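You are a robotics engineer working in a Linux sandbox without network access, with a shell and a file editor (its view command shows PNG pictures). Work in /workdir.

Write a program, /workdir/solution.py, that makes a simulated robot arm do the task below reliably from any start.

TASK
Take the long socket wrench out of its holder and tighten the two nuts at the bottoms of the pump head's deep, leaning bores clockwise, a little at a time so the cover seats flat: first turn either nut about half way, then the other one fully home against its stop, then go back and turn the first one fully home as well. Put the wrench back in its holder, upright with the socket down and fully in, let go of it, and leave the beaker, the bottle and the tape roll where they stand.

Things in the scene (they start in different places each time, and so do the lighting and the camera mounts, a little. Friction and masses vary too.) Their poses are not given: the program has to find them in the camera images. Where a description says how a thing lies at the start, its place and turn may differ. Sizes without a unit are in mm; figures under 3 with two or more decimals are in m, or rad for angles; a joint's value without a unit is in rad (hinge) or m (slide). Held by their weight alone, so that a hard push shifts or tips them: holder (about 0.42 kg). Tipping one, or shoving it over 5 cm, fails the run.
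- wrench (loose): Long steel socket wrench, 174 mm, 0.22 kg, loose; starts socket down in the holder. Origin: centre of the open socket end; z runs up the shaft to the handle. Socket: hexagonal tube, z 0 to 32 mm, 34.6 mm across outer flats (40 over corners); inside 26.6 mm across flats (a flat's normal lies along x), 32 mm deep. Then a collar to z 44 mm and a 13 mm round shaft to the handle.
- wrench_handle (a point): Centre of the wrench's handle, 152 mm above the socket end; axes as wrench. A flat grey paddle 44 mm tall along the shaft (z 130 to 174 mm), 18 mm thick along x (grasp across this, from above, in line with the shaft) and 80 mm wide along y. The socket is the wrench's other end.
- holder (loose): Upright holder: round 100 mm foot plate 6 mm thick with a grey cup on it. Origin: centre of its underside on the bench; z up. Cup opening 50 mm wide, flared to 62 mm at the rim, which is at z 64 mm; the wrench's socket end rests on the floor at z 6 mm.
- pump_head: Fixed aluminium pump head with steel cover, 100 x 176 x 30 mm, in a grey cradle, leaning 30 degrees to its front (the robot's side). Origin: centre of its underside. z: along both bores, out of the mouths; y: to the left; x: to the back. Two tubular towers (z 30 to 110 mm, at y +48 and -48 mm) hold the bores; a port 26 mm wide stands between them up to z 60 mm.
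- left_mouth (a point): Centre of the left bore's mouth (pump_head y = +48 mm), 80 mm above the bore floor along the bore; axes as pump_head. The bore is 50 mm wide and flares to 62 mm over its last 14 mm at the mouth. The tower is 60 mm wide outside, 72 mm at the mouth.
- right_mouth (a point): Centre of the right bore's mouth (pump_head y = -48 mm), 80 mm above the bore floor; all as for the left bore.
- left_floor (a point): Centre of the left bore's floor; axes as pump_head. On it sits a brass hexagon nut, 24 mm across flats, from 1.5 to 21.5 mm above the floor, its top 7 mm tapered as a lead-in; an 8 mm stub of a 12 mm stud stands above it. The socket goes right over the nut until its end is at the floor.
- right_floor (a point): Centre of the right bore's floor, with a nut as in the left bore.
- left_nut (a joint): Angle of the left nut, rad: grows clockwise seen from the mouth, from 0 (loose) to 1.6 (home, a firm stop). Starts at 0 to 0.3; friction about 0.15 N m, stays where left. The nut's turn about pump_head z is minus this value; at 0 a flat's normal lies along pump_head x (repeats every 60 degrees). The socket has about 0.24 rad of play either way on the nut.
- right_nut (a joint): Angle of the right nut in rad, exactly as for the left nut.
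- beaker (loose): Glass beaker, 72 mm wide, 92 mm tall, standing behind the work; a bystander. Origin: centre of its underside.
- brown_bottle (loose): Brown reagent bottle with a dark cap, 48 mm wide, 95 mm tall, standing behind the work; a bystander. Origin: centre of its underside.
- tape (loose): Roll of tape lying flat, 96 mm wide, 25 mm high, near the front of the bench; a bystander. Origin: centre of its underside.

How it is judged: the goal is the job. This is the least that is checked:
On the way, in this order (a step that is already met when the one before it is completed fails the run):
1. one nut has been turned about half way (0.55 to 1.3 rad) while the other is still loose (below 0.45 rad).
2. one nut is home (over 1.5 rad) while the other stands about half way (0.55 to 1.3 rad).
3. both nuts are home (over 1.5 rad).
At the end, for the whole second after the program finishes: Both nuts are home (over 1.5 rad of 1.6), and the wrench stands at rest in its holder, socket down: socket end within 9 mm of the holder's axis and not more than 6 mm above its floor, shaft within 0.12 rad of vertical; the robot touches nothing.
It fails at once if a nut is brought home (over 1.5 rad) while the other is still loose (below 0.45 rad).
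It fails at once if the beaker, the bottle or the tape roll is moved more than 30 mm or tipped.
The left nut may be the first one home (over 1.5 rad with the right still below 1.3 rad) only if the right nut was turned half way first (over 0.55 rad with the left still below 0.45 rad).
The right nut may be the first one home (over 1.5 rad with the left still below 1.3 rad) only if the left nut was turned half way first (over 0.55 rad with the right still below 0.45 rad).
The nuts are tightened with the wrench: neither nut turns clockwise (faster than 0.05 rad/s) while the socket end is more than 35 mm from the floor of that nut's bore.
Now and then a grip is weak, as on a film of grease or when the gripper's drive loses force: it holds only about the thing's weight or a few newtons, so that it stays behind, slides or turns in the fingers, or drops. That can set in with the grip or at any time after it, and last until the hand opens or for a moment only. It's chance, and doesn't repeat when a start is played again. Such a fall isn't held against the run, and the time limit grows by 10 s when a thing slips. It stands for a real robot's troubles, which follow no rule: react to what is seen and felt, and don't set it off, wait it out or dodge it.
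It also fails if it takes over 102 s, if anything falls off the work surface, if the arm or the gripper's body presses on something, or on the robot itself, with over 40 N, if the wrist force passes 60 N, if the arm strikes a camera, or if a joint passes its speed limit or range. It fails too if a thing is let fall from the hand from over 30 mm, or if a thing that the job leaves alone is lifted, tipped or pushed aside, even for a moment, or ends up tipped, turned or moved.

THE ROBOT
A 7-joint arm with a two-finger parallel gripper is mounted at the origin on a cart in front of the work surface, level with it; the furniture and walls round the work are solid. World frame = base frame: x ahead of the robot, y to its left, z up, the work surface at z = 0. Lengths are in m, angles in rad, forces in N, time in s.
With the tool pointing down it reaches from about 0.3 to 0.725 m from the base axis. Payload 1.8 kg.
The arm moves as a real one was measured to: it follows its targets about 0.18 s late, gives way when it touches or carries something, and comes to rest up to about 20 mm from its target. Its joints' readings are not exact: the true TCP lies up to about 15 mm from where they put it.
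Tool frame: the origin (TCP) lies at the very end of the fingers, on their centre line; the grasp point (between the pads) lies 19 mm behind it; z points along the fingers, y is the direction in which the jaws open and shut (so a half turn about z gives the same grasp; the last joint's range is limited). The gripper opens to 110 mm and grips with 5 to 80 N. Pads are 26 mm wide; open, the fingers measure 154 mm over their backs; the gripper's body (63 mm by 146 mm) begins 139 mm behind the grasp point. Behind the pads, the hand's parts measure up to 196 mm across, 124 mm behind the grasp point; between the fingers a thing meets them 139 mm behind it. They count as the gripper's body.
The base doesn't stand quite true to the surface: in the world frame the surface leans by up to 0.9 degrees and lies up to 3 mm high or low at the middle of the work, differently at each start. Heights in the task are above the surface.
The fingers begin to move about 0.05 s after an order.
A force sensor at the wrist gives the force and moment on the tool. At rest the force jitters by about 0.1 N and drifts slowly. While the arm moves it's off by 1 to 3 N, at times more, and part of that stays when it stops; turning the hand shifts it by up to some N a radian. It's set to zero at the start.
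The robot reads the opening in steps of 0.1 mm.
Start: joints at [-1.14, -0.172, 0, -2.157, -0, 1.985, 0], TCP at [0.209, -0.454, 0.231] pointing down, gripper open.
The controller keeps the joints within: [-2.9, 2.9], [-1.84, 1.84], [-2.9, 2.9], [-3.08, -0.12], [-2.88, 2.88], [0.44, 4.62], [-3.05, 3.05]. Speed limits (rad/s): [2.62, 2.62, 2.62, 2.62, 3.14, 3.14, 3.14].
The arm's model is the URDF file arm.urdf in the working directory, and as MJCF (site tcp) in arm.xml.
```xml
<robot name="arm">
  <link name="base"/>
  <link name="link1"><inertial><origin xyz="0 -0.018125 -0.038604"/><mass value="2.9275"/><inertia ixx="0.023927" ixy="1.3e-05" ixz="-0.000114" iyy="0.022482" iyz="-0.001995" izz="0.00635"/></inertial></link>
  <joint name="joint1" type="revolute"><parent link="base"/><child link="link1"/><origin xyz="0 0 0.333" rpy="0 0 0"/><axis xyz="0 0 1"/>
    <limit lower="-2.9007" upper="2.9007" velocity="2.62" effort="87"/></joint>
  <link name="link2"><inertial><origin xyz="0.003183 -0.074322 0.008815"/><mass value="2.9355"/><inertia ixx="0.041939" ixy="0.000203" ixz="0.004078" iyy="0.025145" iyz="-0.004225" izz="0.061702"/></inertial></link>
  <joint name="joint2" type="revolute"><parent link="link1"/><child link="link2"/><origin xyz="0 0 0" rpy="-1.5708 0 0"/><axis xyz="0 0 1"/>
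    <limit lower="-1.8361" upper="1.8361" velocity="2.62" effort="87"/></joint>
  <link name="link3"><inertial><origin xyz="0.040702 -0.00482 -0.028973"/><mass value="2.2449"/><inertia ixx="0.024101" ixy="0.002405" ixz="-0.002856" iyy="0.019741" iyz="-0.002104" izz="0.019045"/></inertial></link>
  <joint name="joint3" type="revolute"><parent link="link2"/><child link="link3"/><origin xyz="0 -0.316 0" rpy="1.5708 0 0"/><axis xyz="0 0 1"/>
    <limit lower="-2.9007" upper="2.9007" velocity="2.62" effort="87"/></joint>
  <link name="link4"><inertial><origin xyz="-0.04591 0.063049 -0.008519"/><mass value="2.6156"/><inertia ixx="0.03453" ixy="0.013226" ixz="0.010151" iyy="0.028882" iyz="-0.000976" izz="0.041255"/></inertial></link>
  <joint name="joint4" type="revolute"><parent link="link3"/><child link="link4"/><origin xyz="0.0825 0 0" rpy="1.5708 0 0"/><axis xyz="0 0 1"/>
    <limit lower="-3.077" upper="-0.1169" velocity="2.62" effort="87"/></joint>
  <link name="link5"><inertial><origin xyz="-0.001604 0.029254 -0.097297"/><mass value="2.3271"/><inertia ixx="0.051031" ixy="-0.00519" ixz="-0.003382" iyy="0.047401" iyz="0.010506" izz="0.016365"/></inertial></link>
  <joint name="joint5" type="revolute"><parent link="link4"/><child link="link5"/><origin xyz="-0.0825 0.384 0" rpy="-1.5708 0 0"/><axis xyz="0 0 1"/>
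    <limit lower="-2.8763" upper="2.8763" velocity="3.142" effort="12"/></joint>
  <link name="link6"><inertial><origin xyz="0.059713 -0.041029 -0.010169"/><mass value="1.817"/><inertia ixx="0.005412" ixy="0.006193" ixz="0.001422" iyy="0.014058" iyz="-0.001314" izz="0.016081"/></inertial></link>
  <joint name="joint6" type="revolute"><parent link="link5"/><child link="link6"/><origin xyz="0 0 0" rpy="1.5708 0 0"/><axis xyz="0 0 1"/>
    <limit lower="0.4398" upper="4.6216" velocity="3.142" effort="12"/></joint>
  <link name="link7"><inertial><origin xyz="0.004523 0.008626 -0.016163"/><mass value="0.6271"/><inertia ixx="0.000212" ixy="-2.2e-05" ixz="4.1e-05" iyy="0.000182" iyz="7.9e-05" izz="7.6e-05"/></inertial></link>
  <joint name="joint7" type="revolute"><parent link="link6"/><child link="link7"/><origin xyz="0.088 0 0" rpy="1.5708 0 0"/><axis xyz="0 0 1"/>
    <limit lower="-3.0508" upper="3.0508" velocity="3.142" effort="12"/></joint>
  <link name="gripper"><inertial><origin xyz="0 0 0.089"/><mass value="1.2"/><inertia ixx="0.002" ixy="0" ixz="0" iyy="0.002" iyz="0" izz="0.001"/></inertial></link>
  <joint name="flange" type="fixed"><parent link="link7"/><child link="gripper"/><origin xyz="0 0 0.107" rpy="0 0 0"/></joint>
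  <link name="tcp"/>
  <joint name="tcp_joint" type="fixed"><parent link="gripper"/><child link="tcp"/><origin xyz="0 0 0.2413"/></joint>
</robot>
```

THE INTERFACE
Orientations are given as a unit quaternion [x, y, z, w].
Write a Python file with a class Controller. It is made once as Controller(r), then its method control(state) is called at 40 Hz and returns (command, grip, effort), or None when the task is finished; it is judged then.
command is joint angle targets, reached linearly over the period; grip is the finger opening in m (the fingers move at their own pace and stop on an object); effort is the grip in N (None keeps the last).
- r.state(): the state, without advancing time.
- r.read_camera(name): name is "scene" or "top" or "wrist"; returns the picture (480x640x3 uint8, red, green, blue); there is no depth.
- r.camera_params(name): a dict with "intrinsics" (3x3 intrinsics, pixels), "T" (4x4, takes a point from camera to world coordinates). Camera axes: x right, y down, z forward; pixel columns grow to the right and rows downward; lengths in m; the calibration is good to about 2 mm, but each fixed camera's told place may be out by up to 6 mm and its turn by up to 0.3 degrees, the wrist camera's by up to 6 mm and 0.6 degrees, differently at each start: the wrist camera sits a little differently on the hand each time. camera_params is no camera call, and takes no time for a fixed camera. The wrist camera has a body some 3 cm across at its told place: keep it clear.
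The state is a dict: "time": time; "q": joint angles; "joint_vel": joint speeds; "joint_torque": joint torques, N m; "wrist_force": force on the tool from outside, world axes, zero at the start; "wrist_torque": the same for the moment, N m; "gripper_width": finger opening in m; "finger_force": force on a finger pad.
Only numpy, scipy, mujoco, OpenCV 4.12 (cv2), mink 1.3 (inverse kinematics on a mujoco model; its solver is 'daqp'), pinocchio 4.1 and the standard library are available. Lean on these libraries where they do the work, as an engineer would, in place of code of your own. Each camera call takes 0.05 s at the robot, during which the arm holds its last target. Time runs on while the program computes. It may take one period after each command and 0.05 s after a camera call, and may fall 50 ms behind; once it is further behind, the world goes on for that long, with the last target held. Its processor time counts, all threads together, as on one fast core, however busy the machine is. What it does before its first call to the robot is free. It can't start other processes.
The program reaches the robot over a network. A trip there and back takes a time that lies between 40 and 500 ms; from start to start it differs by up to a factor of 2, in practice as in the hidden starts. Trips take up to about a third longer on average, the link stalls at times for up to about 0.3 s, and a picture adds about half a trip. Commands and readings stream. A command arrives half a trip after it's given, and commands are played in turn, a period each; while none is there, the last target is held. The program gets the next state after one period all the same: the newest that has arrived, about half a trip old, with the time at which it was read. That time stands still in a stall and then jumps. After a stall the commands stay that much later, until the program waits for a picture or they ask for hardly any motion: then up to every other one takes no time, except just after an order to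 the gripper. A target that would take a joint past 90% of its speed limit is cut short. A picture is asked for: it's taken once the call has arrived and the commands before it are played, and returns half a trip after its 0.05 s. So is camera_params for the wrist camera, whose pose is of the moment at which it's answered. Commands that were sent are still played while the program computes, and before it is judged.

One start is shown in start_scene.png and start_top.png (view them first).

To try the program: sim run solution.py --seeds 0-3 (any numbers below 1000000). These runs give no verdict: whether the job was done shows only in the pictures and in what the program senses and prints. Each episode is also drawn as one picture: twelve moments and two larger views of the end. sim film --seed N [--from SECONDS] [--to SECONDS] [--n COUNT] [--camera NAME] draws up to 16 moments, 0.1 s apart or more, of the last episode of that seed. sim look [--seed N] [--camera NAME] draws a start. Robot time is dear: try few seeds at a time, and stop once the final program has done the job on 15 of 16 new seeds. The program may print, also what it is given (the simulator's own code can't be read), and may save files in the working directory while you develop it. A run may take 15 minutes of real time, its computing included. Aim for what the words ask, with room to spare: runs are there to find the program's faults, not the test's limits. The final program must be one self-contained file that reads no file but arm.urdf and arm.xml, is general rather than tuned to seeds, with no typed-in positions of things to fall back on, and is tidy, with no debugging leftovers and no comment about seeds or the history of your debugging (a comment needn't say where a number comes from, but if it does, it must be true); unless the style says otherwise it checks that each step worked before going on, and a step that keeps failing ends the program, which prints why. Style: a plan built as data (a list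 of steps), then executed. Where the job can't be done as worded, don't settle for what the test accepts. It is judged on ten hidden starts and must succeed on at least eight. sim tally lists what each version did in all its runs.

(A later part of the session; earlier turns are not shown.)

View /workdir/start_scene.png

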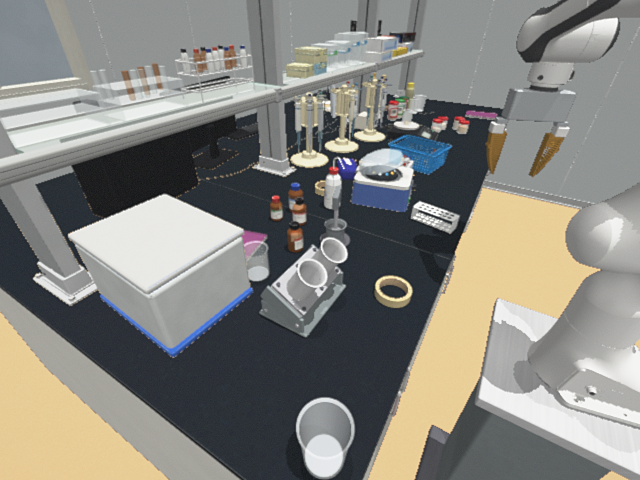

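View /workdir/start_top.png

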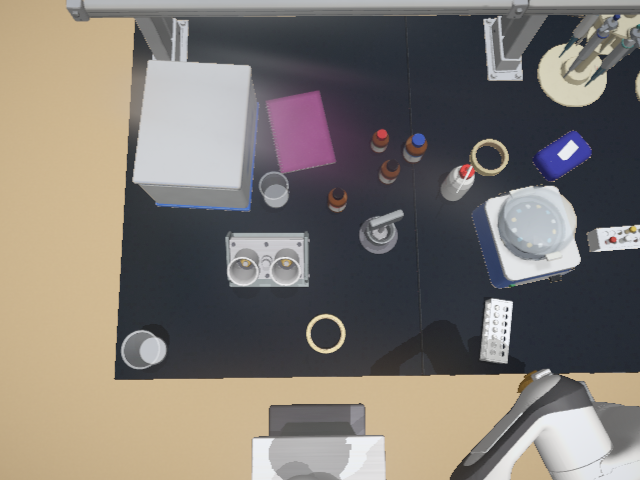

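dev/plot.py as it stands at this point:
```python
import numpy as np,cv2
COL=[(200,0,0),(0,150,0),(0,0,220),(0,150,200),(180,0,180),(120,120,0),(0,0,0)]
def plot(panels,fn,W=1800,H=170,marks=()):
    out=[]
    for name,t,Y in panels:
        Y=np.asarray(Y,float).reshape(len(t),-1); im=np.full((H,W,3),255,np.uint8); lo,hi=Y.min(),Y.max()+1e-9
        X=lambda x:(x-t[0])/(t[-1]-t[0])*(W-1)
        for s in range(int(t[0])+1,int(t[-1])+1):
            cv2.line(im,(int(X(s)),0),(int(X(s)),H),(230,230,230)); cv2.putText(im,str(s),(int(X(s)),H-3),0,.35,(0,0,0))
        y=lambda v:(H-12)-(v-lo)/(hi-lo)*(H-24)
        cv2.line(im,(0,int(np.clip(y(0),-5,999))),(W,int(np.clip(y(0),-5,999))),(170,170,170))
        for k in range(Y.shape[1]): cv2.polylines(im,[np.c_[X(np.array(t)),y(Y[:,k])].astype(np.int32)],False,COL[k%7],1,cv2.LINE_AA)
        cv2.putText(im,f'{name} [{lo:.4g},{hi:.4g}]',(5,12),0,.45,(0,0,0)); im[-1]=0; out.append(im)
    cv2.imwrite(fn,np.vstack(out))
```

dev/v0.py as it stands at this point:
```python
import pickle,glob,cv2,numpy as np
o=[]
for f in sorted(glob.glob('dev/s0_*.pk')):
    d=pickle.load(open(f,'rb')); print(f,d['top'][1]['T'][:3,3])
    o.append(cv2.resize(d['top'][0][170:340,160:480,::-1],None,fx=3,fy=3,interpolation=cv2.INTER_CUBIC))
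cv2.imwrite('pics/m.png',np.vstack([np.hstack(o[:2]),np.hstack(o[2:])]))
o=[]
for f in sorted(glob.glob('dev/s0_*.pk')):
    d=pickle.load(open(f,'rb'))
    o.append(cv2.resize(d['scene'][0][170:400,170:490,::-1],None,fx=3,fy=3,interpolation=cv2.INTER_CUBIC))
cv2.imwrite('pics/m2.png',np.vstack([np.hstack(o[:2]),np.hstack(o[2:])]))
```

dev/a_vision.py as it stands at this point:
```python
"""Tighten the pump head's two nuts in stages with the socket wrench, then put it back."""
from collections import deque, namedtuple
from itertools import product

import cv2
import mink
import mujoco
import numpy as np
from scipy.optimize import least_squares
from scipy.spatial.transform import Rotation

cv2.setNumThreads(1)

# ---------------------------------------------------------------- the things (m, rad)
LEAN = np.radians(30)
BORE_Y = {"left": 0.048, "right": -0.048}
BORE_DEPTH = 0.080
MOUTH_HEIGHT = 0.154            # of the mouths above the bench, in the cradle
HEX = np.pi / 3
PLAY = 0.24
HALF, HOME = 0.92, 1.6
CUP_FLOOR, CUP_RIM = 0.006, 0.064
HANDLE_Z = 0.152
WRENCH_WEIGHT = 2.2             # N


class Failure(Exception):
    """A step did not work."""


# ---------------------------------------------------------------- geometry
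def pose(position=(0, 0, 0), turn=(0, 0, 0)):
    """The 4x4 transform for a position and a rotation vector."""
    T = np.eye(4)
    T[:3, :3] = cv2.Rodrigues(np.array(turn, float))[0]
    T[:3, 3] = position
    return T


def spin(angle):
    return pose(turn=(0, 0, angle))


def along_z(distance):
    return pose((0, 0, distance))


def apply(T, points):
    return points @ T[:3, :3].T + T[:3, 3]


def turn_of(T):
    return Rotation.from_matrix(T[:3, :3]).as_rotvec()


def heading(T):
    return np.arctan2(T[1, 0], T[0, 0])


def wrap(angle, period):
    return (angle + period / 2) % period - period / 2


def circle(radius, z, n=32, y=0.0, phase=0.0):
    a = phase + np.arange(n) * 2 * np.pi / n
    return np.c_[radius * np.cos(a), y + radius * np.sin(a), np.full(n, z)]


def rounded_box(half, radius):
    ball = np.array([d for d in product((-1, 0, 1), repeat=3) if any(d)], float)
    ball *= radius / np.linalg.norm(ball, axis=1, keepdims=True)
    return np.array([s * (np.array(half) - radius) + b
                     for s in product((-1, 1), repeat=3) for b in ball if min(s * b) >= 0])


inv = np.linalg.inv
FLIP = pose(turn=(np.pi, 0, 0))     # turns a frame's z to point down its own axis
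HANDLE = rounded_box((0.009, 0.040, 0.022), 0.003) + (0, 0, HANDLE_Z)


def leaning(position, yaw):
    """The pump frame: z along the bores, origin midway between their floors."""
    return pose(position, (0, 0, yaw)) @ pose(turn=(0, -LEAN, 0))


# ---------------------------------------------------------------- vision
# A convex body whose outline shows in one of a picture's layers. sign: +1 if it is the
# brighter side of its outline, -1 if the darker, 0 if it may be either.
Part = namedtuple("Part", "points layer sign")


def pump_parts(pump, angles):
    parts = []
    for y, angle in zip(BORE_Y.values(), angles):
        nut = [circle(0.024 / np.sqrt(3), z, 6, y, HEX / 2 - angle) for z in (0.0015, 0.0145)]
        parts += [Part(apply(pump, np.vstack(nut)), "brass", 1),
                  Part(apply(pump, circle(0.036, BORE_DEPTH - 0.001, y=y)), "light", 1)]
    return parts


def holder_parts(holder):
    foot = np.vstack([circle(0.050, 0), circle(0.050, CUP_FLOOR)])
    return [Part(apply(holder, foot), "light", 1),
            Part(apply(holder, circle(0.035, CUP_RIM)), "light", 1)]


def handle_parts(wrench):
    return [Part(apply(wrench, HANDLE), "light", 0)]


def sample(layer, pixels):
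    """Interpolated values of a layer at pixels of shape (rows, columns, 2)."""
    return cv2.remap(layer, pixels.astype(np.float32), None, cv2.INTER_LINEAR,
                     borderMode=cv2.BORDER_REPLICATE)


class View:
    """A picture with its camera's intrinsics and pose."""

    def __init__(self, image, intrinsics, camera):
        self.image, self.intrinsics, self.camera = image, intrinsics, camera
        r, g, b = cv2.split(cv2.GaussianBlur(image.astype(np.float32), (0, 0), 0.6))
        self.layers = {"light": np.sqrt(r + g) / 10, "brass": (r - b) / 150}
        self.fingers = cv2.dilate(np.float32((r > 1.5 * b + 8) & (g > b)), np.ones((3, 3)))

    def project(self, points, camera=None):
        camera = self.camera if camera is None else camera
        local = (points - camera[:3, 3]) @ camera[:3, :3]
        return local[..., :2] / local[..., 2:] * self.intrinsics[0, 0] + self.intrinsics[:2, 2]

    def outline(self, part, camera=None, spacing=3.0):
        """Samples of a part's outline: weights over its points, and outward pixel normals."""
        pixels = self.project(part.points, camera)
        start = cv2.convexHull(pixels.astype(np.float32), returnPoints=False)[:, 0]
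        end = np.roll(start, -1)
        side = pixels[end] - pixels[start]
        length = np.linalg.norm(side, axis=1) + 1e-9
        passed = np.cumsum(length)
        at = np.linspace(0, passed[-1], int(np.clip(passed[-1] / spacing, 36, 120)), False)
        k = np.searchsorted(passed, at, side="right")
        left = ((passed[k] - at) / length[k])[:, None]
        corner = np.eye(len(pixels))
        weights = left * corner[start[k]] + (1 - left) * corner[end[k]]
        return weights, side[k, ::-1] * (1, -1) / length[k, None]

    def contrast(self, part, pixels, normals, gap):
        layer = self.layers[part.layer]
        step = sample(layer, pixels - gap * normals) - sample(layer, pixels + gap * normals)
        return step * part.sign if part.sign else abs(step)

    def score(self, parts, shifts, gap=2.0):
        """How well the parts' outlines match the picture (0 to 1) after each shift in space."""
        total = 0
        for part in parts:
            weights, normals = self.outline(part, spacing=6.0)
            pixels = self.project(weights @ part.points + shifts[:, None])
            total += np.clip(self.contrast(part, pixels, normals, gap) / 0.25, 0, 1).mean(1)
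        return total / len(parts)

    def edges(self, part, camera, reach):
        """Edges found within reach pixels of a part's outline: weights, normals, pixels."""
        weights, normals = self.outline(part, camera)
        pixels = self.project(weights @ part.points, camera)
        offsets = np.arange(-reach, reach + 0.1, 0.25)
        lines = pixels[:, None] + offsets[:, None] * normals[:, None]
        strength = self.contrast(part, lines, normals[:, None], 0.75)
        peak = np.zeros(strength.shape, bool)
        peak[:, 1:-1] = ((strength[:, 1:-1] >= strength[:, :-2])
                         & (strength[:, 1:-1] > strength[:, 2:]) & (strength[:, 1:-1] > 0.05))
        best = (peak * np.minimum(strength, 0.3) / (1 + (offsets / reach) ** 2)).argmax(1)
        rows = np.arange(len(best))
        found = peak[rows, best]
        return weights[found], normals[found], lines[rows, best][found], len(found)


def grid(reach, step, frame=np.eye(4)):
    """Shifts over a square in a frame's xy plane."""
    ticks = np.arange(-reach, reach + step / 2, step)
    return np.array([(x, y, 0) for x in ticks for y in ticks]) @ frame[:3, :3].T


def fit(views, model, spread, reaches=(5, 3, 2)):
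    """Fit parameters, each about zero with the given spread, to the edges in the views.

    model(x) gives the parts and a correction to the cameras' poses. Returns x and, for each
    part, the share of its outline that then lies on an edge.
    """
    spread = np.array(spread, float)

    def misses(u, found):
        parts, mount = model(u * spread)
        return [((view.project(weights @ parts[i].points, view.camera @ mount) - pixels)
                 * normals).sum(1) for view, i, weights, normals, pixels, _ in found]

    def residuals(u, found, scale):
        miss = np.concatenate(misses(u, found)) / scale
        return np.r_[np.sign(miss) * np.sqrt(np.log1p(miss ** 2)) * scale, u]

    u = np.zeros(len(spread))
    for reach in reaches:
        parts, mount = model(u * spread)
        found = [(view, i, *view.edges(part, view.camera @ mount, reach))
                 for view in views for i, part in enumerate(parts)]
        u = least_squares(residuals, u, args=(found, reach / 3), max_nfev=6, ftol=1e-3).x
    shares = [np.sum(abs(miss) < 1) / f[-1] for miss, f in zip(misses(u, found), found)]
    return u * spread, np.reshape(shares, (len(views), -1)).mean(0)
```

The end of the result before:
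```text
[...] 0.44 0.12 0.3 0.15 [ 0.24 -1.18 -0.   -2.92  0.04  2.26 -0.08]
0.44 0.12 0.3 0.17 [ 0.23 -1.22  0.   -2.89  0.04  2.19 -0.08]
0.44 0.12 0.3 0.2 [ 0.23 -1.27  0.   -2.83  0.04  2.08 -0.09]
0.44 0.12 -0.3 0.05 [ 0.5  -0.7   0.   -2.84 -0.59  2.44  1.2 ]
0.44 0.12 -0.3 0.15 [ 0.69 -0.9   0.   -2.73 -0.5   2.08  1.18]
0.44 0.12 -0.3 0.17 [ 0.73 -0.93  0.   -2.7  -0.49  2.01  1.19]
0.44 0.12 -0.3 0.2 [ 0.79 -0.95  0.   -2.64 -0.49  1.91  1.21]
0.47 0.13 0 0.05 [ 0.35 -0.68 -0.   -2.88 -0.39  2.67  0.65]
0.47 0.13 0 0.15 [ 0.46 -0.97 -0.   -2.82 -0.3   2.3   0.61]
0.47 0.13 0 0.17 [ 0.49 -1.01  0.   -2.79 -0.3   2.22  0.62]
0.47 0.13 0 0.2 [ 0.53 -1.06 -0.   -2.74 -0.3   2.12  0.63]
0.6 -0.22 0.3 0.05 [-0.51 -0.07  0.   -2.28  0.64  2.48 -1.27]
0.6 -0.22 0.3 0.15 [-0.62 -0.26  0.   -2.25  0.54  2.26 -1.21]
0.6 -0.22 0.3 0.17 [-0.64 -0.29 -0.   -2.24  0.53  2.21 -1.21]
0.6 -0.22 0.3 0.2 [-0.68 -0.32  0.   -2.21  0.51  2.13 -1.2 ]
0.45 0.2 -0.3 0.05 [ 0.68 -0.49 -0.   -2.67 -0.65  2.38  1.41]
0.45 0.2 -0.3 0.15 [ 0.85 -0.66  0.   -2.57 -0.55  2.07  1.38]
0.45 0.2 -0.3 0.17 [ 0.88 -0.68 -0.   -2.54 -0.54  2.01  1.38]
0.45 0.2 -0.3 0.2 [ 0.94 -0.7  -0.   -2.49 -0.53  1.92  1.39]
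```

```bash
cd /workdir; sed -i 's/circle(0.036, BORE_DEPTH - 0.001, y=y)/circle(0.0354, BORE_DEPTH, y=y)/; s/circle(0.035, CUP_RIM)/circle(0.035, CUP_RIM - 0.002)/' dev/a_vision.py
cat > dev/b_arm.py <<'E'


# ---------------------------------------------------------------- the arm
DT = 0.025
OPEN = 0.110
GRIP_FORCE = 80.0
# The arm behaves as a joint spring and a TCP spring, with dampers, against dry friction.
JOINT_SPRING = np.array([40, 30, 50, 25, 35, 25, 10.0])
TCP_SPRING = np.array([400, 400, 400, 15, 15, 15.0])
JOINT_DAMPER = np.array([4, 6, 5, 5, 3, 2, 1.0])
TCP_DAMPER = np.array([37, 37, 37, 2, 2, 2.0])
FRICTION = np.array([0.7, 1.3, 0.7, 0.85, 0.75, 0.55, 0.45])
HAND_SAG = 3.0                  # N of the hand's weight that the arm does not carry by itself
LAG = 8                         # periods from a command to its showing in the state
JOINT_MARGIN = 0.03
JOINT_SPEED = 2.0


class Arm:
    """Makes the TCP follow `goal`, by choosing targets that cancel lag, sag and friction."""

    def __init__(self, state):
        self.model = mujoco.MjModel.from_xml_path("arm.xml")
        self.kinematics = mink.Configuration(self.model)
        self.task = mink.FrameTask("tcp", "site", 1.0, 1.0, lm_damping=1e-3)
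        self.elbow = mink.PostureTask(self.model, cost=[0, 0, 0.02, 0, 0, 0, 0])
        self.elbow.set_target(np.zeros(7))
        self.limits = [mink.ConfigurationLimit(self.model, min_distance_from_limits=0.05)]
        self.state = state
        self.q = np.array(state["q"])
        self.sent = deque([self.q] * LAG, LAG)
        self.speed = np.zeros(7)
        self.trim = np.zeros(7)
        self.goal = self.tcp = self.forward(self.q)
        self.fresh = True
        self.opening = OPEN
        self.load = 0.0
        self.yielding = False       # in contact: do not fight what holds the tool off its goal

    def forward(self, q):
        self.kinematics.update(q)
        return self.kinematics.get_transform_frame_to_world("tcp", "site").as_matrix()

    def solve(self, goal, rounds=20):
        self.kinematics.update(self.q)
        self.task.set_target(mink.SE3.from_matrix(goal))
        for _ in range(rounds):
            step = mink.solve_ik(self.kinematics, [self.task, self.elbow], 1.0, "daqp",
                                 damping=1e-6, limits=self.limits)
            self.kinematics.integrate_inplace(step, 1.0)
        return self.kinematics.q

    def sense(self, state):
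        self.fresh = state["time"] > self.state["time"]
        self.state = state
        self.tcp = self.forward(state["q"])

    def command(self):
        step = np.clip((self.solve(self.goal, 1) - self.q) / DT, -JOINT_SPEED, JOINT_SPEED)
        self.q = self.q + step * DT
        self.speed += 0.5 * (step - self.speed)
        J = np.zeros((6, 7))
        mujoco.mj_jacSite(self.model, self.kinematics.data, J[:3], J[3:], 0)
        spring = np.diag(JOINT_SPRING) + J.T * TCP_SPRING @ J
        damper = np.diag(JOINT_DAMPER) + J.T * TCP_DAMPER @ J
        hand = np.cross(-0.15 * self.goal[:3, 2], (0, 0, HAND_SAG))
        weight = J.T @ np.r_[0, 0, HAND_SAG + self.load, hand]

        error = np.zeros(7) if self.yielding else self.sent[0] - self.state["q"]
        self.sent.append(self.q)
        if self.fresh and abs(self.speed).max() < 0.3:
            still = abs(self.state["joint_vel"]) < 0.02
            push = np.clip(np.diag(spring) * error, -0.5, 0.5)
            self.trim = np.clip(self.trim + 1.5 * DT * still * push, -0.8, 0.8)
        slide = np.clip(self.speed / 0.02 + error / 0.003, -1, 1)
        torque = weight + self.trim + FRICTION * slide + damper @ self.speed
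        low, high = self.model.jnt_range.T
        target = self.q + np.linalg.solve(spring, torque)
        return np.clip(target, low + JOINT_MARGIN, high - JOINT_MARGIN), self.opening, GRIP_FORCE

    def wait(self, seconds):
        for _ in range(round(seconds / DT)):
            yield

    def move(self, goal, via=(), speed=0.3, turn_speed=1.1, about=np.eye(4)):
        """Glide to a pose of the frame `about` (on the tool), rounding off the via points."""
        start = self.goal @ about
        points = np.array([start[:3, 3], *via, goal[:3, 3]])
        length = np.linalg.norm(np.diff(points, axis=0), axis=1).sum()
        roll = self.solve(goal @ inv(about))[6] - self.q[6]
        tilt = turn_of(inv(self.goal @ spin(roll)) @ goal @ inv(about))
        seconds = max(0.3 + length / speed, 0.2 + abs(roll) / turn_speed,
                      0.3 + np.linalg.norm(tilt) / 0.7)
        first = self.goal
        for u in np.linspace(0, 1, round(seconds / DT) + 1)[1:]:
            s = u - np.sin(2 * np.pi * u) / (2 * np.pi) * 0.8
            curve = points
            while len(curve) > 1:
                curve = (1 - s) * curve[:-1] + s * curve[1:]
            frame = first @ spin(s * roll) @ pose(turn=s * tilt) @ about
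            frame[:3, 3] = curve[0]
            self.goal = frame @ inv(about)
            yield

    def settle(self, tolerance=0.0015, seconds=1.5):
        """Wait until the tool is at rest at its goal, or for the given time at most."""
        for _ in range(round(seconds / DT)):
            yield
            miss = inv(self.goal) @ self.tcp
            off = np.linalg.norm(apply(miss, np.array([(0, 0, 0), (0, 0, 0.13)]))
                                 - [(0, 0, 0), (0, 0, 0.13)], axis=1).max()
            if self.fresh and off < tolerance and abs(self.state["joint_vel"]).max() < 0.025:
                return
E
cat > dev/loc.py <<'E'
import sys; sys.path.insert(0,'dev')
exec(open('dev/a_vision.py').read()+open('dev/b_arm.py').read())
from plot import plot
import time
np.set_printoptions(precision=3,suppress=True,linewidth=150)
def run(fs,lag,sag,show=False):
    m=mujoco.MjModel.from_xml_path('arm.xml');m.dof_frictionloss[:]=np.array([.8,1.55,.85,1,.85,.63,.5])*fs; m.dof_solimp[:]=[.99,.999,.001,.5,2];m.opt.timestep=1/480;m.dof_solref[:]=[.005,1]
    d=mujoco.MjData(m);d.qpos[:]=[-1.14,-.172,0,-2.157,0,1.985,0];mujoco.mj_forward(m,d)
    st=lambda:dict(time=d.time,q=d.qpos.copy(),joint_vel=d.qvel+np.random.randn(7)*.002)
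    a=Arm(st()); res=[]
    def prog():
        P=leaning([.52,.18,.09],.26)
        for T,sp in[(P@along_z(.16)@spin(1)@FLIP,.3),(P@along_z(.16)@FLIP,.3),(pose([.6,-.2,.23])@FLIP,.3),(pose([.61,-.19,.23])@spin(1.5)@FLIP,.3),(pose([.61,-.19,.135])@spin(1.5)@FLIP,.1),(P@along_z(.24)@FLIP,.3),(P@pose([0,.048,.225])@spin(.5)@FLIP,.15),(P@pose([0,.048,.13])@spin(.5)@FLIP,.05)]:
            yield from a.move(T,speed=sp); t=d.time; yield from a.settle(); res.append((d.time-t,np.linalg.norm((a.tcp-a.goal)[:3,3])*1e3))
        yield from a.wait(3)
    Q=deque([d.qpos.copy()]*(lag-1)); last=d.qpos.copy(); L=[];J=np.zeros((6,7));tc=0
    for _ in prog():
        t0=time.time();Q.append(a.command()[0]);tc+=time.time()-t0; c=Q.popleft()
        for i in range(12):
            mujoco.mj_step1(m,d);mujoco.mj_jacSite(m,d,J[:3],J[3:],0);e=last+(c-last)*(i+1)/12-d.qpos
            d.qfrc_applied[:]=d.qfrc_bias+JOINT_SPRING*e+J.T@(TCP_SPRING*(J@e)-TCP_DAMPER*(J@d.qvel))-JOINT_DAMPER*d.qvel
            d.xfrc_applied[-1,2]=-sag; mujoco.mj_step2(m,d)
        last=c; a.sense(st()); L.append((d.time,(a.tcp-a.forward(a.sent[0]))[:3,3]*1e3,a.trim,d.qvel.copy()))
    print(fs,lag,sag,np.array(res).T,tc/len(L))
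    t=[x[0] for x in L]; return [('err',t,np.clip([x[1] for x in L],-8,8)),('trim',t,[x[2] for x in L])]
P=[]
for c in[(1,7,3),(1.25,9,2),(.75,10,4),(.8,6,1.5)]: P+=run(*c)
plot(P,'pics/m.png',H=140)
E
OMP_NUM_THREADS=1 python dev/loc.py
```

View /workdir/pics/m.png

```text
1 7 3 [[0.2   0.15  1.25  0.175 0.8   1.2   0.85  0.225]
 [1.345 0.796 1.488 0.718 1.48  1.082 1.456 1.322]] 0.00017068600226305202
1.25 9 2 [[1.5   1.5   1.3   1.5   0.125 1.5   1.475 1.5  ]
 [1.845 1.251 1.317 1.875 1.154 1.602 1.471 1.444]] 0.00016793171639925146
0.75 10 4 [[1.5   0.7   0.7   0.275 0.525 0.625 1.025 0.1  ]
 [1.413 1.265 1.485 1.02  0.259 0.961 1.366 1.13 ]] 0.00016902211936444425
0.8 6 1.5 [[0.725 0.125 1.5   0.025 0.125 0.475 0.725 0.275]
 [1.29  0.779 1.448 0.859 1.307 1.085 0.98  1.23 ]] 0.00016934484243392946
```

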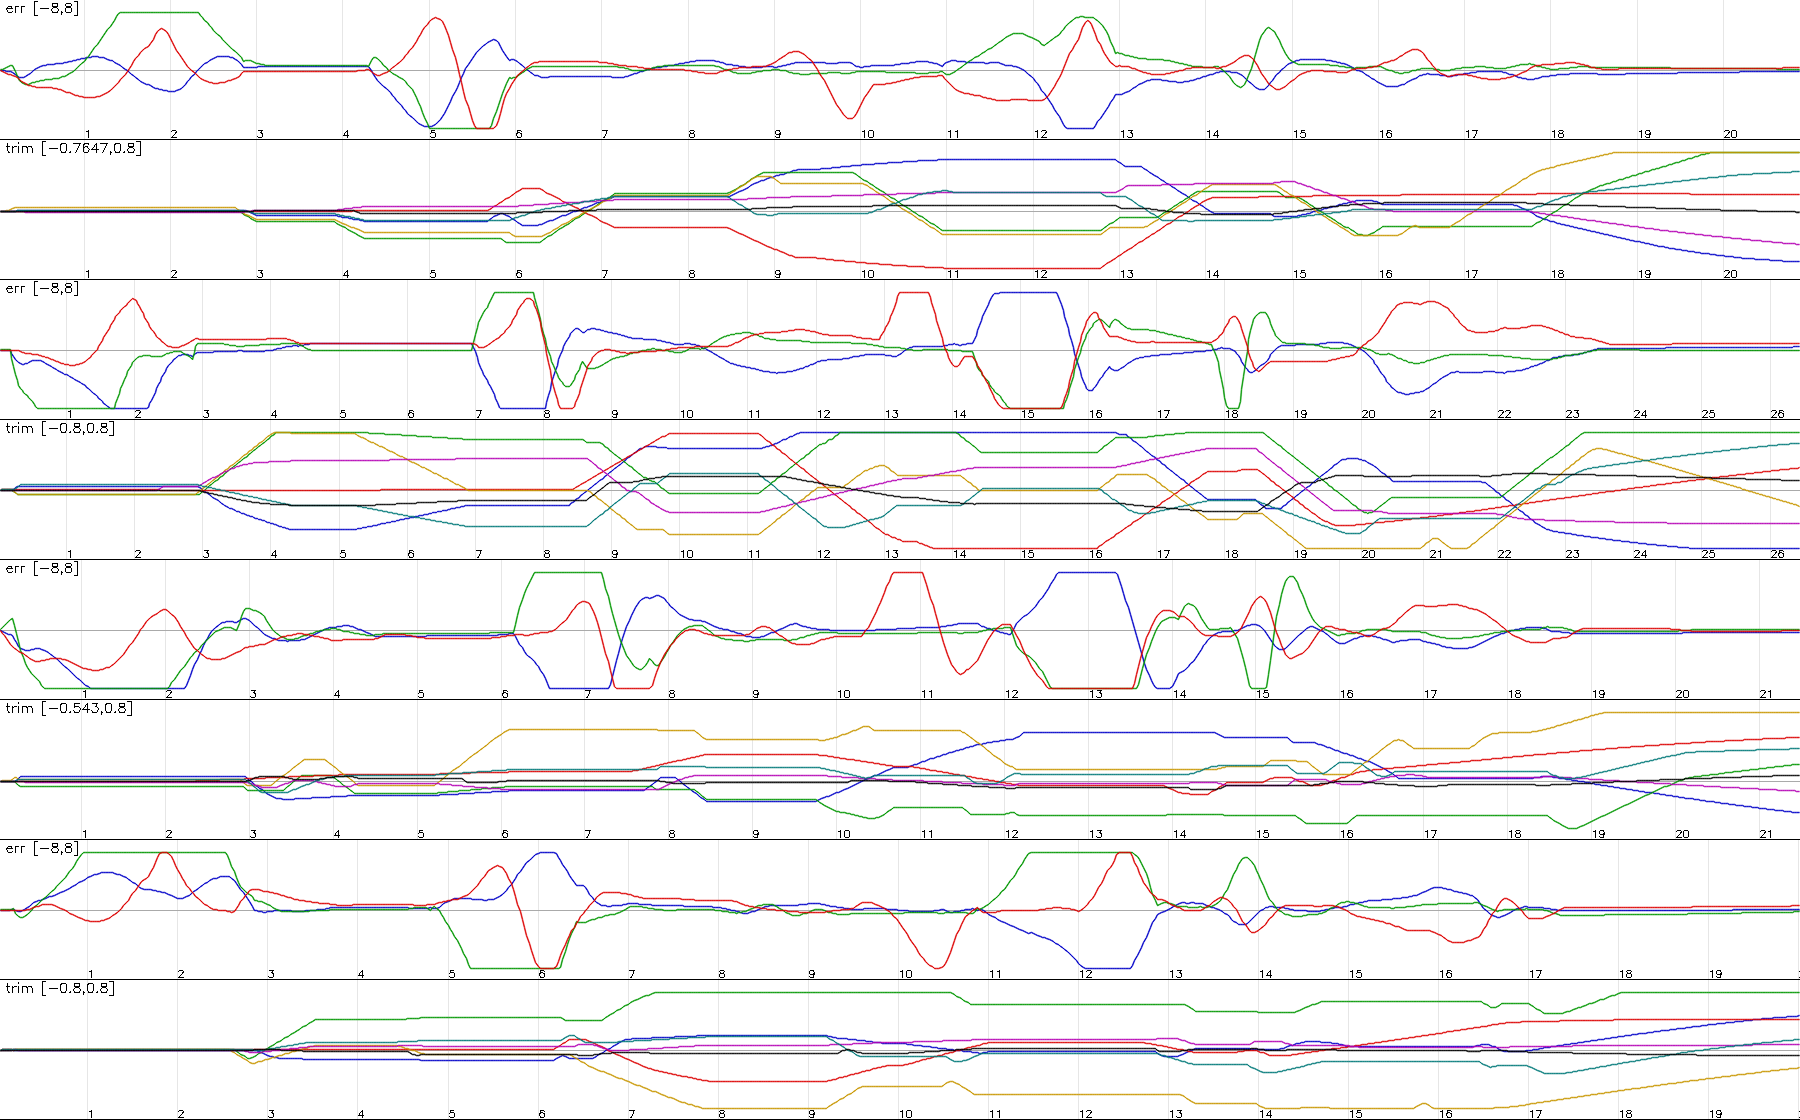

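```bash
cd /workdir; python - <<'E'
s=open('dev/b_arm.py').read()
a=s.index("        if self.fresh and abs(self.speed)");b=s.index("        torque = weight")
s=s[:a]+'''        if self.yielding or abs(self.speed[:6]).max() > 0.03:
            self.trim *= 0.9
        elif self.fresh:
            stuck = (abs(self.state["joint_vel"]) < 0.012) & (abs(error) > 0.001)
            self.trim = np.clip(self.trim + DT * stuck * np.clip(error / 0.003, -1, 1), -1, 1)
        slide = np.clip(self.speed / 0.01 + error / 0.002, -1, 1)
'''+s[b:]
s=s.replace("tolerance=0.0015, seconds=1.5","tolerance=0.002, seconds=1.5")
open('dev/b_arm.py','w').write(s)
E
OMP_NUM_THREADS=1 python dev/loc.py
cat > dev/c_task.py <<'E'


# ---------------------------------------------------------------- finding things from above
def find_pump(top):
    """The pump frame, roughly: where two bright rings best match the top picture."""
    bright = top.image.min(2).astype(np.float32)
    ridges = cv2.morphologyEx(bright, cv2.MORPH_TOPHAT, np.ones((5, 5)))
    ridges = np.sqrt(cv2.GaussianBlur(ridges, (0, 0), 1))
    places = reachable(MOUTH_HEIGHT)
    places = places[sample(bright, top.project(places[:, None]))[:, 0] > 70]
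    rings = np.vstack([circle(0.0335, 0, 20, y) for y in BORE_Y.values()])
    yaws = np.arange(-0.64, 0.65, 0.08)
    scores = np.array([
        sample(ridges, top.project(places[:, None] + apply(leaning((0, 0, 0), yaw), rings)))
        .reshape(-1, 2, 20).mean(2).min(1) for yaw in yaws])
    i, k = np.unravel_index(scores.argmax(), scores.shape)
    return leaning(places[k], yaws[i]) @ along_z(-BORE_DEPTH)


def find_holder(top):
    """The holder, roughly: a grey disc with a bright rim above it, in the top picture."""
    grey = 2 * top.image.min(2).astype(np.float32) - top.image.max(2)
    ridges = cv2.morphologyEx(grey, cv2.MORPH_TOPHAT, np.ones((5, 5)))
    ridges = np.sqrt(cv2.GaussianBlur(ridges, (0, 0), 1))
    places = reachable(0)
    places = places[sample(grey, top.project(places[:, None] + (0, 0, CUP_RIM)))[:, 0] > 30]

    def around(layer, radius, z):
        return sample(layer, top.project(places[:, None] + circle(radius, z, 24)))

    step = around(grey, 0.045, CUP_FLOOR) - around(grey, 0.055, CUP_FLOOR)
    scores = np.sqrt(np.clip(step, 0, 30)).mean(1) ** 2 * around(ridges, 0.033, CUP_RIM).mean(1)
    return pose(places[scores.argmax()])


def reachable(height):
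    """A grid over the part of the bench that the arm reaches."""
    x, y = np.mgrid[0.3:0.73:0.004, -0.5:0.5:0.004].reshape(2, -1)
    return np.c_[x, y, np.full(len(x), height)][np.hypot(x, y) < 0.76]


def best_match(view, parts_at, poses, shifts):
    """Of the poses, each shifted in all the given ways, the one that matches best."""
    scores = np.array([view.score(parts_at(T), shifts) for T in poses])
    i, k = np.unravel_index(scores.argmax(), scores.shape)
    return pose(shifts[k]) @ poses[i]


# ---------------------------------------------------------------- the task
GRASP = along_z(0.130) @ spin(np.pi / 2) @ FLIP     # the tool in the wrench's frame
SAME = np.eye(4)
CLEAR = BORE_DEPTH + 0.025      # the socket end's height over the bore floors between bores
CARRY_HEIGHT = 0.21             # and over the bench on the way to and from the pump

PLAN = [
    ("survey",),
    ("measure_pump",),
    ("take_wrench",),
    ("tighten", "left", HALF),
    ("tighten", "right", HOME),
    ("tighten", "left", HOME),
    ("put_back",),
]


class Controller:
    def __init__(self, robot):
        self.robot = robot
        wrist = robot.camera_params("wrist")
        self.arm = Arm(robot.state())
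        self.intrinsics = np.array(wrist["intrinsics"])
        self.mount = inv(self.arm.tcp) @ wrist["T"]
        self.pump = self.holder = self.held = None
        self.nuts = {"left": 0.15, "right": 0.15}
        self.zero = np.zeros(6)
        self.recent = deque(maxlen=4)
        self.steps = self.execute()

    def control(self, state):
        self.arm.sense(state)
        self.recent.append(np.r_[state["wrist_force"], state["wrist_torque"]])
        try:
            next(self.steps)
        except StopIteration:
            return None
        return self.arm.command()

    def execute(self):
        for name, *args in PLAN:
            try:
                yield from getattr(self, name)(*args)
            except Failure as why:
                print(f"Stopped at {name} {args}: {why}")
                return

    def say(self, *what):
        print(f"{self.arm.state['time']:5.1f}", *what)

    # ---- senses
    def picture(self):
        image = self.robot.read_camera("wrist")
        self.arm.sense(self.robot.state())
        return View(image, self.intrinsics, self.arm.tcp @ self.mount)

    def tare(self):
        self.zero = np.mean(self.recent, 0)

    def felt(self, frame):
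        """Force and moment since the last tare, in a frame's axes."""
        return (np.mean(self.recent, 0) - self.zero).reshape(2, 3) @ frame[:3, :3]

    def wrench_in(self, frame):
        return inv(frame) @ self.arm.tcp @ self.held

    def carry(self, wrench, **how):
        yield from self.arm.move(wrench, about=self.held, **how)

    def bore(self, side):
        return self.pump @ pose((0, BORE_Y[side], 0))

    # ---- steps
    def survey(self):
        params = self.robot.camera_params("top")
        top = View(self.robot.read_camera("top"), np.array(params["intrinsics"]), params["T"])
        self.pump, self.holder = find_pump(top), find_holder(top)
        yield

    def measure_pump(self):
        """Look into the bores with the hand turned three ways; this also trues the camera."""
        above = self.pump @ along_z(BORE_DEPTH + 0.09) @ FLIP
        yield from self.arm.move(above @ spin(-0.9), [(0.36, -0.3, 0.36)], speed=0.4)
        views = []
        for roll in (-0.9, 0, 0.9):
            if views:
                yield from self.arm.move(above @ spin(roll), turn_speed=1.4)
            yield from self.arm.settle(0.006)
            views.append(self.picture())
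        angles = np.array(list(self.nuts.values()))
        pump = best_match(views[1], lambda T: pump_parts(T, angles),
                          [self.pump @ spin(a) @ along_z(z) for a in (-0.08, 0, 0.08) for z in (-.01, .01)],
                          grid(0.036, 0.002, self.pump))
        spread = [0.02] * 3 + [0.02, 0.02, 0.1, 0.3, 0.3]
        x, _ = fit(views[1:2], lambda x: (pump_parts(pump @ pose(x[:3], x[3:6]), angles + x[6:8]), SAME), spread, (8, 4))
        pump, angles = pump @ pose(x[:3], x[3:6]), angles + x[6:8]
        x, shares = fit(views, lambda x: (pump_parts(pump @ pose(x[:3], x[3:6]), angles + x[6:8]), pose(x[8:11], x[11:])),
                        spread + [0.004] * 3 + [0.006] * 3, (12, 7, 4, 2))
        self.say("pump", (pump @ pose(x[:3]) - self.pump)[:3, 3], angles + x[6:8], x[8:], shares)
        self.pump = pump @ pose(x[:3], x[3:6])
        self.nuts = dict(zip(BORE_Y, angles + x[6:8]))
        self.mount = self.mount @ pose(x[8:11], x[11:])

    def take_wrench(self):
        arm = self.arm
        place = self.holder[:3, 3]
        arm.opening = 0.07
        look = pose(place + (0, 0, 0.235), (0, 0, np.arctan2(place[1], place[0]))) @ FLIP
        yield from arm.move(look, [arm.goal[:3, 3] + (0, 0, 0.03), look[:3, 3] + (0, 0, .03)], speed=.35)
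        yield from arm.settle(0.01)
        views = [self.picture()]
        holder = best_match(views[0], holder_parts, [self.holder], grid(0.04, 0.002))
        wrench = best_match(views[0], handle_parts,
                            [holder @ along_z(CUP_FLOOR) @ spin(a) for a in np.arange(0, np.pi, 0.06)], grid(0.012, 0.002))
        wrench = min((wrench, wrench @ spin(np.pi)), key=lambda T: abs(arm.solve(T @ GRASP)[6]))
        for again in (True, False):
            x, shares = fit(views, lambda x: (holder_parts(pose(x[:3]) @ holder) + handle_parts(pose(x[[3, 4, 2]]) @ wrench @ spin(x[5])), SAME), [0.02] * 5 + [0.2])
            holder, wrench = pose(x[:3]) @ holder, pose(x[[3, 4, 2]]) @ wrench @ spin(x[5])
            self.say("holder", holder[:3, 3], wrench[:3, 3], heading(wrench), shares)
            if again:
                yield from arm.move(along_z(0.085) @ wrench @ GRASP, turn_speed=1.4)
                yield from arm.settle(0.004)
                views.append(self.picture())
        self.holder = holder
        yield from arm.move(wrench @ GRASP, speed=0.12)
        yield from arm.settle()
        self.say("grasp miss", (inv(wrench @ GRASP) @ arm.tcp)[:3, 3] * 1e3, turn_of(inv(wrench @ GRASP) @ arm.tcp))
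        self.tare()
        arm.yielding = True
        arm.opening = 0.0
        for _ in range(80):
            yield
            if arm.state["finger_force"] > 0.8 * GRIP_FORCE:
                break
        yield from arm.wait(0.2)
        held = inv(arm.tcp) @ wrench
        self.held = inv(GRASP)
        self.held[[0, 2], 3] = held[[0, 2], 3]
        self.say("held", held[:3, 3], arm.state["gripper_width"], arm.state["finger_force"])
        self.picture()
        arm.load = WRENCH_WEIGHT
        arm.yielding = False
        yield from self.carry(along_z(0.085) @ wrench, speed=0.12)
        yield from arm.settle(0.01)
        self.say("lifted", self.felt(SAME)[0])
        self.picture()
        here = (arm.goal @ self.held)[:3, 3]
        yield from self.inspect([(*here[:2], CARRY_HEIGHT + 0.06), (self.pump @ along_z(CLEAR + 0.1))[:3, 3]])

    def inspect(self, via=()):
        yield from self.carry(self.pump @ along_z(CLEAR) @ spin(-np.pi / 2), via=via, turn_speed=1.4)
        yield from self.arm.settle(0.005)
        view = self.picture()
        angles = np.array(list(self.nuts.values()))
        x, shares = fit([view], lambda x: (pump_parts(self.pump @ pose(x[:3], x[3:6]), angles + x[6:8]), SAME), [0.01] * 3 + [0.004, 0.004, 0.02, 0.5, 0.5], (6, 3, 2))
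        self.say("inspect", x[:6], angles, angles + x[6:], shares)
        self.nuts = dict(zip(BORE_Y, angles + x[6:8]))

    def tighten(self, side, target):
        arm, bore = self.arm, self.bore(side)
        now = heading(self.wrench_in(bore)) + np.clip(arm.q[6] - 0.2, 0, 2)
        yaw = now + wrap(-self.nuts[side] - now, HEX)
        yield from self.carry(bore @ along_z(CLEAR - 0.01) @ spin(yaw), speed=0.15)
        yield from arm.settle()
        self.say("above", self.wrench_in(bore)[:3, 3] * 1e3)
        self.picture()
        yield from arm.wait(0.1)
        self.tare()
        aim = np.array([0, 0, CLEAR - 0.01])

        def press(force, top_speed):
            felt = self.felt(bore)[0]
            aim[:2] += DT * 0.003 * (felt[:2] - np.clip(felt[:2], -1.5, 1.5))
            aim[2] -= DT * np.clip((force - felt[2]) * 0.004, -0.02, top_speed)
            arm.goal = bore @ pose(aim) @ spin(yaw) @ inv(self.held)

        for _ in range(240):
            arm.yielding = self.wrench_in(bore)[2, 3] < 0.025
            press(12 if aim[2] < .03 else 30, 0.06 if aim[2] > 0.03 else 0.03)
            yield
            if self.felt(bore)[0][2] > 7:
                break
        self.say("stopped", self.wrench_in(bore)[:3, 3] * 1e3, aim * 1e3, self.felt(bore)[0])
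        for i in range(160):
            if self.wrench_in(bore)[2, 3] < 0.007:
                break
            press(10, 0.02)
            arm.goal = arm.goal @ spin(0.25 * np.sin(i / 8))
            yield
        else:
            raise Failure("no seat")
        self.say("seated", i, self.wrench_in(bore)[:3, 3] * 1e3)
        first, turned, start = yaw, 0.0, self.nuts[side]
        need = target - start + PLAY
        for _ in range(320):
            actual = wrap(first - turned - heading(self.wrench_in(bore)), 2 * np.pi) + turned
            if target < HOME:
                if actual > need - 0.04:
                    break
                turned = min(turned + 0.9 * DT, need)
            else:
                if self.felt(bore)[1][2] > 0.7:
                    break
                turned = min(turned + 0.9 * DT, max(need - 0.08, actual + 0.07))
            yaw = first - turned
            press(4, 0.01)
            yield
        self.say("turned", actual, need, self.felt(bore), self.wrench_in(bore)[:3, 3] * 1e3)
        self.nuts[side] = target
        yaw = first - actual + PLAY * 0.8
        yield from self.carry(bore @ pose(self.wrench_in(bore)[:3, 3]) @ spin(yaw))
        arm.yielding = False
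        yield from self.carry(bore @ along_z(CLEAR) @ spin(yaw), speed=0.1)
        yield from self.inspect()

    def put_back(self):
        arm = self.arm
        place = self.holder[:3, 3]
        above = pose(place + (0, 0, CUP_RIM + 0.025), (0, 0, np.arctan2(place[1], place[0]) - np.pi / 2))
        yield from self.carry(above, via=[(self.pump @ along_z(CLEAR + 0.1))[:3, 3], (*place[:2], CARRY_HEIGHT + 0.08)])
        yield from arm.settle()
        self.picture()
        yield from arm.wait(0.1)
        self.tare()
        for _ in range(200):
            height = (inv(self.holder) @ arm.goal @ self.held)[2, 3] - CUP_FLOOR
            arm.goal = along_z(-DT * (0.07 if height > 0.01 else 0.02)) @ arm.goal
            yield
            if self.felt(SAME)[0][2] > 3.5:
                break
        self.say("down", self.wrench_in(self.holder)[:3, 3] * 1e3, self.felt(SAME)[0])
        arm.goal = arm.tcp
        arm.load = 0
        yield from arm.wait(0.3)
        arm.opening = 0.07
        yield from arm.wait(0.7)
        yield from arm.move(along_z(0.095) @ arm.goal, speed=0.15)
        yield from arm.settle(0.01)
        self.picture()
E
cat > dev/logger.py <<'E'


import pickle, os
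np.set_printoptions(precision=3, suppress=True, linewidth=170)
class _R:
    def __init__(s, r): s.r = r; s.pics = []
    def state(s): return s.r.state()
    def camera_params(s, n): return s.r.camera_params(n)
    def read_camera(s, n):
        im = s.r.read_camera(n); c = getattr(s, 'c', None)
        s.pics.append((n, im, s.r.state(), None if n == 'wrist' else s.r.camera_params(n), {k: (getattr(c, k).copy() if getattr(c, k, None) is not None else None) for k in ('mount', 'pump', 'holder', 'held', 'nuts', 'intrinsics')})); return im
_C = Controller
class Controller(_C):
    def __init__(s, r):
        s._r = _R(r); s._r.c = s; s._log = []; s._n = 0; _C.__init__(s, s._r)
        s._tag = '%05d' % (abs(r.camera_params('top')['T'][0, 3]) * 1e6 % 1e5); print('tag', s._tag)
    def _save(s): pickle.dump((s._log, s._r.pics), open(f'/workdir/dev/log/{s._tag}.pk', 'wb'))
    def control(s, st):
        try: c = _C.control(s, st)
        except Exception: s._save(); raise
        s._log.append((st, c, s.arm.goal.copy(), s.arm.tcp.copy(), s.held))
        if c is None: s._save()
        return c
E
mkdir -p dev/log; cat > dev/mk.sh <<'E'
cd /workdir; cat dev/a_vision.py dev/b_arm.py dev/c_task.py > solution.py; cat solution.py dev/logger.py > dev/run.py
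E
cat > dev/show.py <<'E'
import sys; sys.path.insert(0,'dev')
from plot import *
import pickle
l,p=pickle.load(open(f'dev/log/{sys.argv[1]}.pk','rb'))
a,b=map(float,sys.argv[2:4]) if len(sys.argv)>2 else (0,999)
l=[x for x in l if a<=x[0]['time']<=b]; t=[x[0]['time'] for x in l]
T=np.array([x[3] for x in l]);G=np.array([x[2] for x in l]);loc=lambda k:np.einsum('nij,ni->nj',T[:,:3,:3],np.array([x[0][k] for x in l]))
plot([('tcp',t,T[:,:3,3]),('err',t,np.clip((T-G)[:,:3,3]*1e3,-15,15)),('F',t,[x[0]['wrist_force'] for x in l]),('Ftool',t,loc('wrist_force')),('Mz',t,loc('wrist_torque')[:,2]),('q7',t,[x[0]['q'][6] for x in l]),('width',t,[min(x[0]['gripper_width'],.025) for x in l]),('ff',t,[x[0]['finger_force'] for x in l])],'pics/m.png',H=140)
I=[]
for x in p:
    if a<=x[2]['time']<=b:
        im=x[1][...,::-1].copy(); im=im[40:440,120:520].copy() if x[0]=='wrist' else cv2.resize(im,(400,400)); cv2.putText(im,'%.1f'%x[2]['time'],(5,20),0,.6,(0,255,0),2); I.append(im)
I+=[I[0]*0]*(-len(I)%5); cv2.imwrite('pics/m2.png',np.vstack([np.hstack(I[i:i+5]) for i in range(0,len(I),5)]))
E
sh dev/mk.sh; sim run dev/run.py --seeds 1-2
```

```text
1 7 3 [[0.2   0.175 0.6   0.175 0.3   0.525 0.45  0.05 ]
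 [1.92  0.728 0.951 1.476 1.965 0.833 1.547 0.841]] 0.0002370434838372308
1.25 9 2 [[0.275 0.225 1.5   1.5   0.125 1.5   0.525 1.   ]
 [1.704 0.67  1.961 2.013 0.573 2.232 0.81  1.687]] 0.0002421055239642731
0.75 10 4 [[0.95  0.65  0.9   0.275 0.55  1.5   1.025 0.575]
 [1.703 1.774 1.478 1.548 0.688 2.022 1.902 1.381]] 0.00019606184587712277
0.8 6 1.5 [[0.5   0.1   1.4   0.425 0.025 1.15  0.9   0.15 ]
 [1.727 0.574 1.785 1.447 1.278 1.23  1.574 1.662]] 0.0001976735070077511
seed 1: stopped at 47.03 s: the arm or the gripper's body pressed on something with over 40 N (47.03 s, 0.42 s of it while the program computed)
  peaks (forces smoothed over 0.04 s; joint_speed as a share of its limit): {'wrist_N': 48.19, 'joint_speed': 0.83}
  printed:
    tag 43013
      6.9 pump [ 0.012 -0.006  0.014] [0.099 0.228] [ 0.002 -0.001 -0.     0.004  0.003  0.   ] [0.889 0.951 0.87  0.859]
      9.8 holder [ 0.606 -0.209  0.004] [ 0.604 -0.205  0.01 ] -3.0823483635997384 [0.632 0.179 0.924]
     11.6 holder [ 0.605 -0.207  0.004] [ 0.605 -0.205  0.01 ] -3.0793052467399256 [0.426 0.254 0.811]
     13.8 grasp miss [ 0.965  0.666 -1.127] [0.002 0.001 0.005]
     14.3 held [-0.001 -0.001  0.13 ] 0.015795 79.98768241450307
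     15.9 lifted [ 0.016  0.042 -2.503]
     19.7 inspect [ 0.001 -0.004  0.    -0.003 -0.001 -0.003] [0.099 0.228] [0.097 0.241] [1.    0.816 1.    0.954]
     21.8 above [-2.089  0.078 93.104]
     24.3 stopped [ 1.723  3.012 -1.43 ] [ 0.402  0.    -5.236] [ 1.055 -0.5    7.935]
     24.3 seated 0 [ 1.723  3.012 -1.43 ]
     25.6 turned 1.033862689450741 1.0626705465098736 [[-0.385 -2.032  7.487]
     [-0.181  0.457  0.181]] [ 2.532  1.371 -0.504]
     29.0 inspect [ 0.002 -0.005  0.001 -0.003 -0.001 -0.004] [0.92  0.241] [0.842 0.234] [1.    0.839 1.    0.977]
     31.1 above [-1.868 -0.493 93.946]
     33.6 stopped [-0.378  0.464 -2.13 ] [ 0.    -0.    -5.479] [0.545 0.393 7.343]
     33.6 seated 0 [-0.378  0.464 -2.13 ]
     41.6 turned 3.7143703794767653 1.6064371238737503 [[-2.786  0.476  7.158]
     [ 0.588 -0.052  0.056]] [-6.563 -1.437 -1.905]
seed 2: ran (74.39 s, 0.51 s of it while the program computed)
  peaks (forces smoothed over 0.04 s; joint_speed as a share of its limit): {'wrist_N': 10.53, 'joint_speed': 0.67}
  printed:
    tag 08171
      5.7 pump [ 0.002 -0.009  0.006] [0.132 0.194] [-0.002 -0.003  0.001  0.005  0.002 -0.002] [0.759 0.758 0.593 0.667]
      8.6 holder [0.582 0.248 0.005] [0.579 0.249 0.011] -0.48342490034690533 [0.648 0.614 0.788]
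     10.2 holder [ 0.583  0.248 -0.001] [0.578 0.249 0.005] -0.4895038208787757 [0.585 0.379 0.768]
     12.2 grasp miss [0.033 0.414 1.22 ] [ 0.003 -0.004  0.002]
     12.8 held [-0.    -0.001  0.129] 0.015795 79.98598997578483
     14.5 lifted [-0.498 -0.16  -2.535]
     18.4 inspect [ 0.001 -0.003  0.    -0.005 -0.003 -0.006] [0.132 0.194] [0.129 0.195] [1.    0.816 1.    0.807]
     20.5 above [-4.306  0.762 92.715]
     23.4 stopped [-2.687  1.238 -4.952] [  0.03   0.   -12.9 ] [-0.31   0.648  7.221]
     23.4 seated 0 [-2.687  1.238 -4.952]
     24.7 turned 1.0041017673501926 1.03139105442696 [[ 1.137  1.678  2.908]
     [ 1.246 -0.41   0.175]] [-1.596  7.423 -4.807]
     28.9 inspect [ 0.003 -0.004  0.002 -0.006 -0.004 -0.006] [0.92  0.195] [0.851 0.194] [1.    0.807 1.    0.83 ]
     31.0 above [-2.722  0.695 92.8  ]
     33.8 stopped [-6.794  0.131 -6.225] [  0.      0.    -11.191] [-0.98   0.298  8.142]
     33.8 seated 0 [-6.794  0.131 -6.225]
     41.8 turned 3.2166113698496592 1.6458639025959425 [[ 1.007 -1.09  -0.006]
     [-0.304 -1.086  0.053]] [ 4.68  2.88 -6.1 ]
     46.7 inspect [ 0.002 -0.004  0.002 -0.005 -0.004 -0.007] [0.851 1.6  ] [0.852 1.439] [1.    0.805 1.    0.841]
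     48.9 above [-4.931 -2.756 93.113]
     51.0 stopped [-5.18   0.11  16.475] [0.    0.    8.329] [-1.276 -0.561  7.69 ]
     52.0 seated 39 [-3.337  4.131  6.853]
     60.0 turned 2.846880448265596 0.9875591983018319 [[ 0.23  -0.813  5.967]
     [-0.122 -0.559  0.092]] [ 8.558  5.581 -4.854]
     64.7 inspect [ 0.002 -0.004  0.001 -0.005 -0.004 -0.01 ] [1.6   1.439] [1.583 1.425] [1.    0.805 1.    0.805]
     70.2 down [-4.018 -0.479  5.847] [-2.411  0.291  3.751]
seed 1 drawn, picture: /workdir/pics/film_8_1.png
seed 2 drawn, picture: /workdir/pics/film_8_2.png
2 run
```

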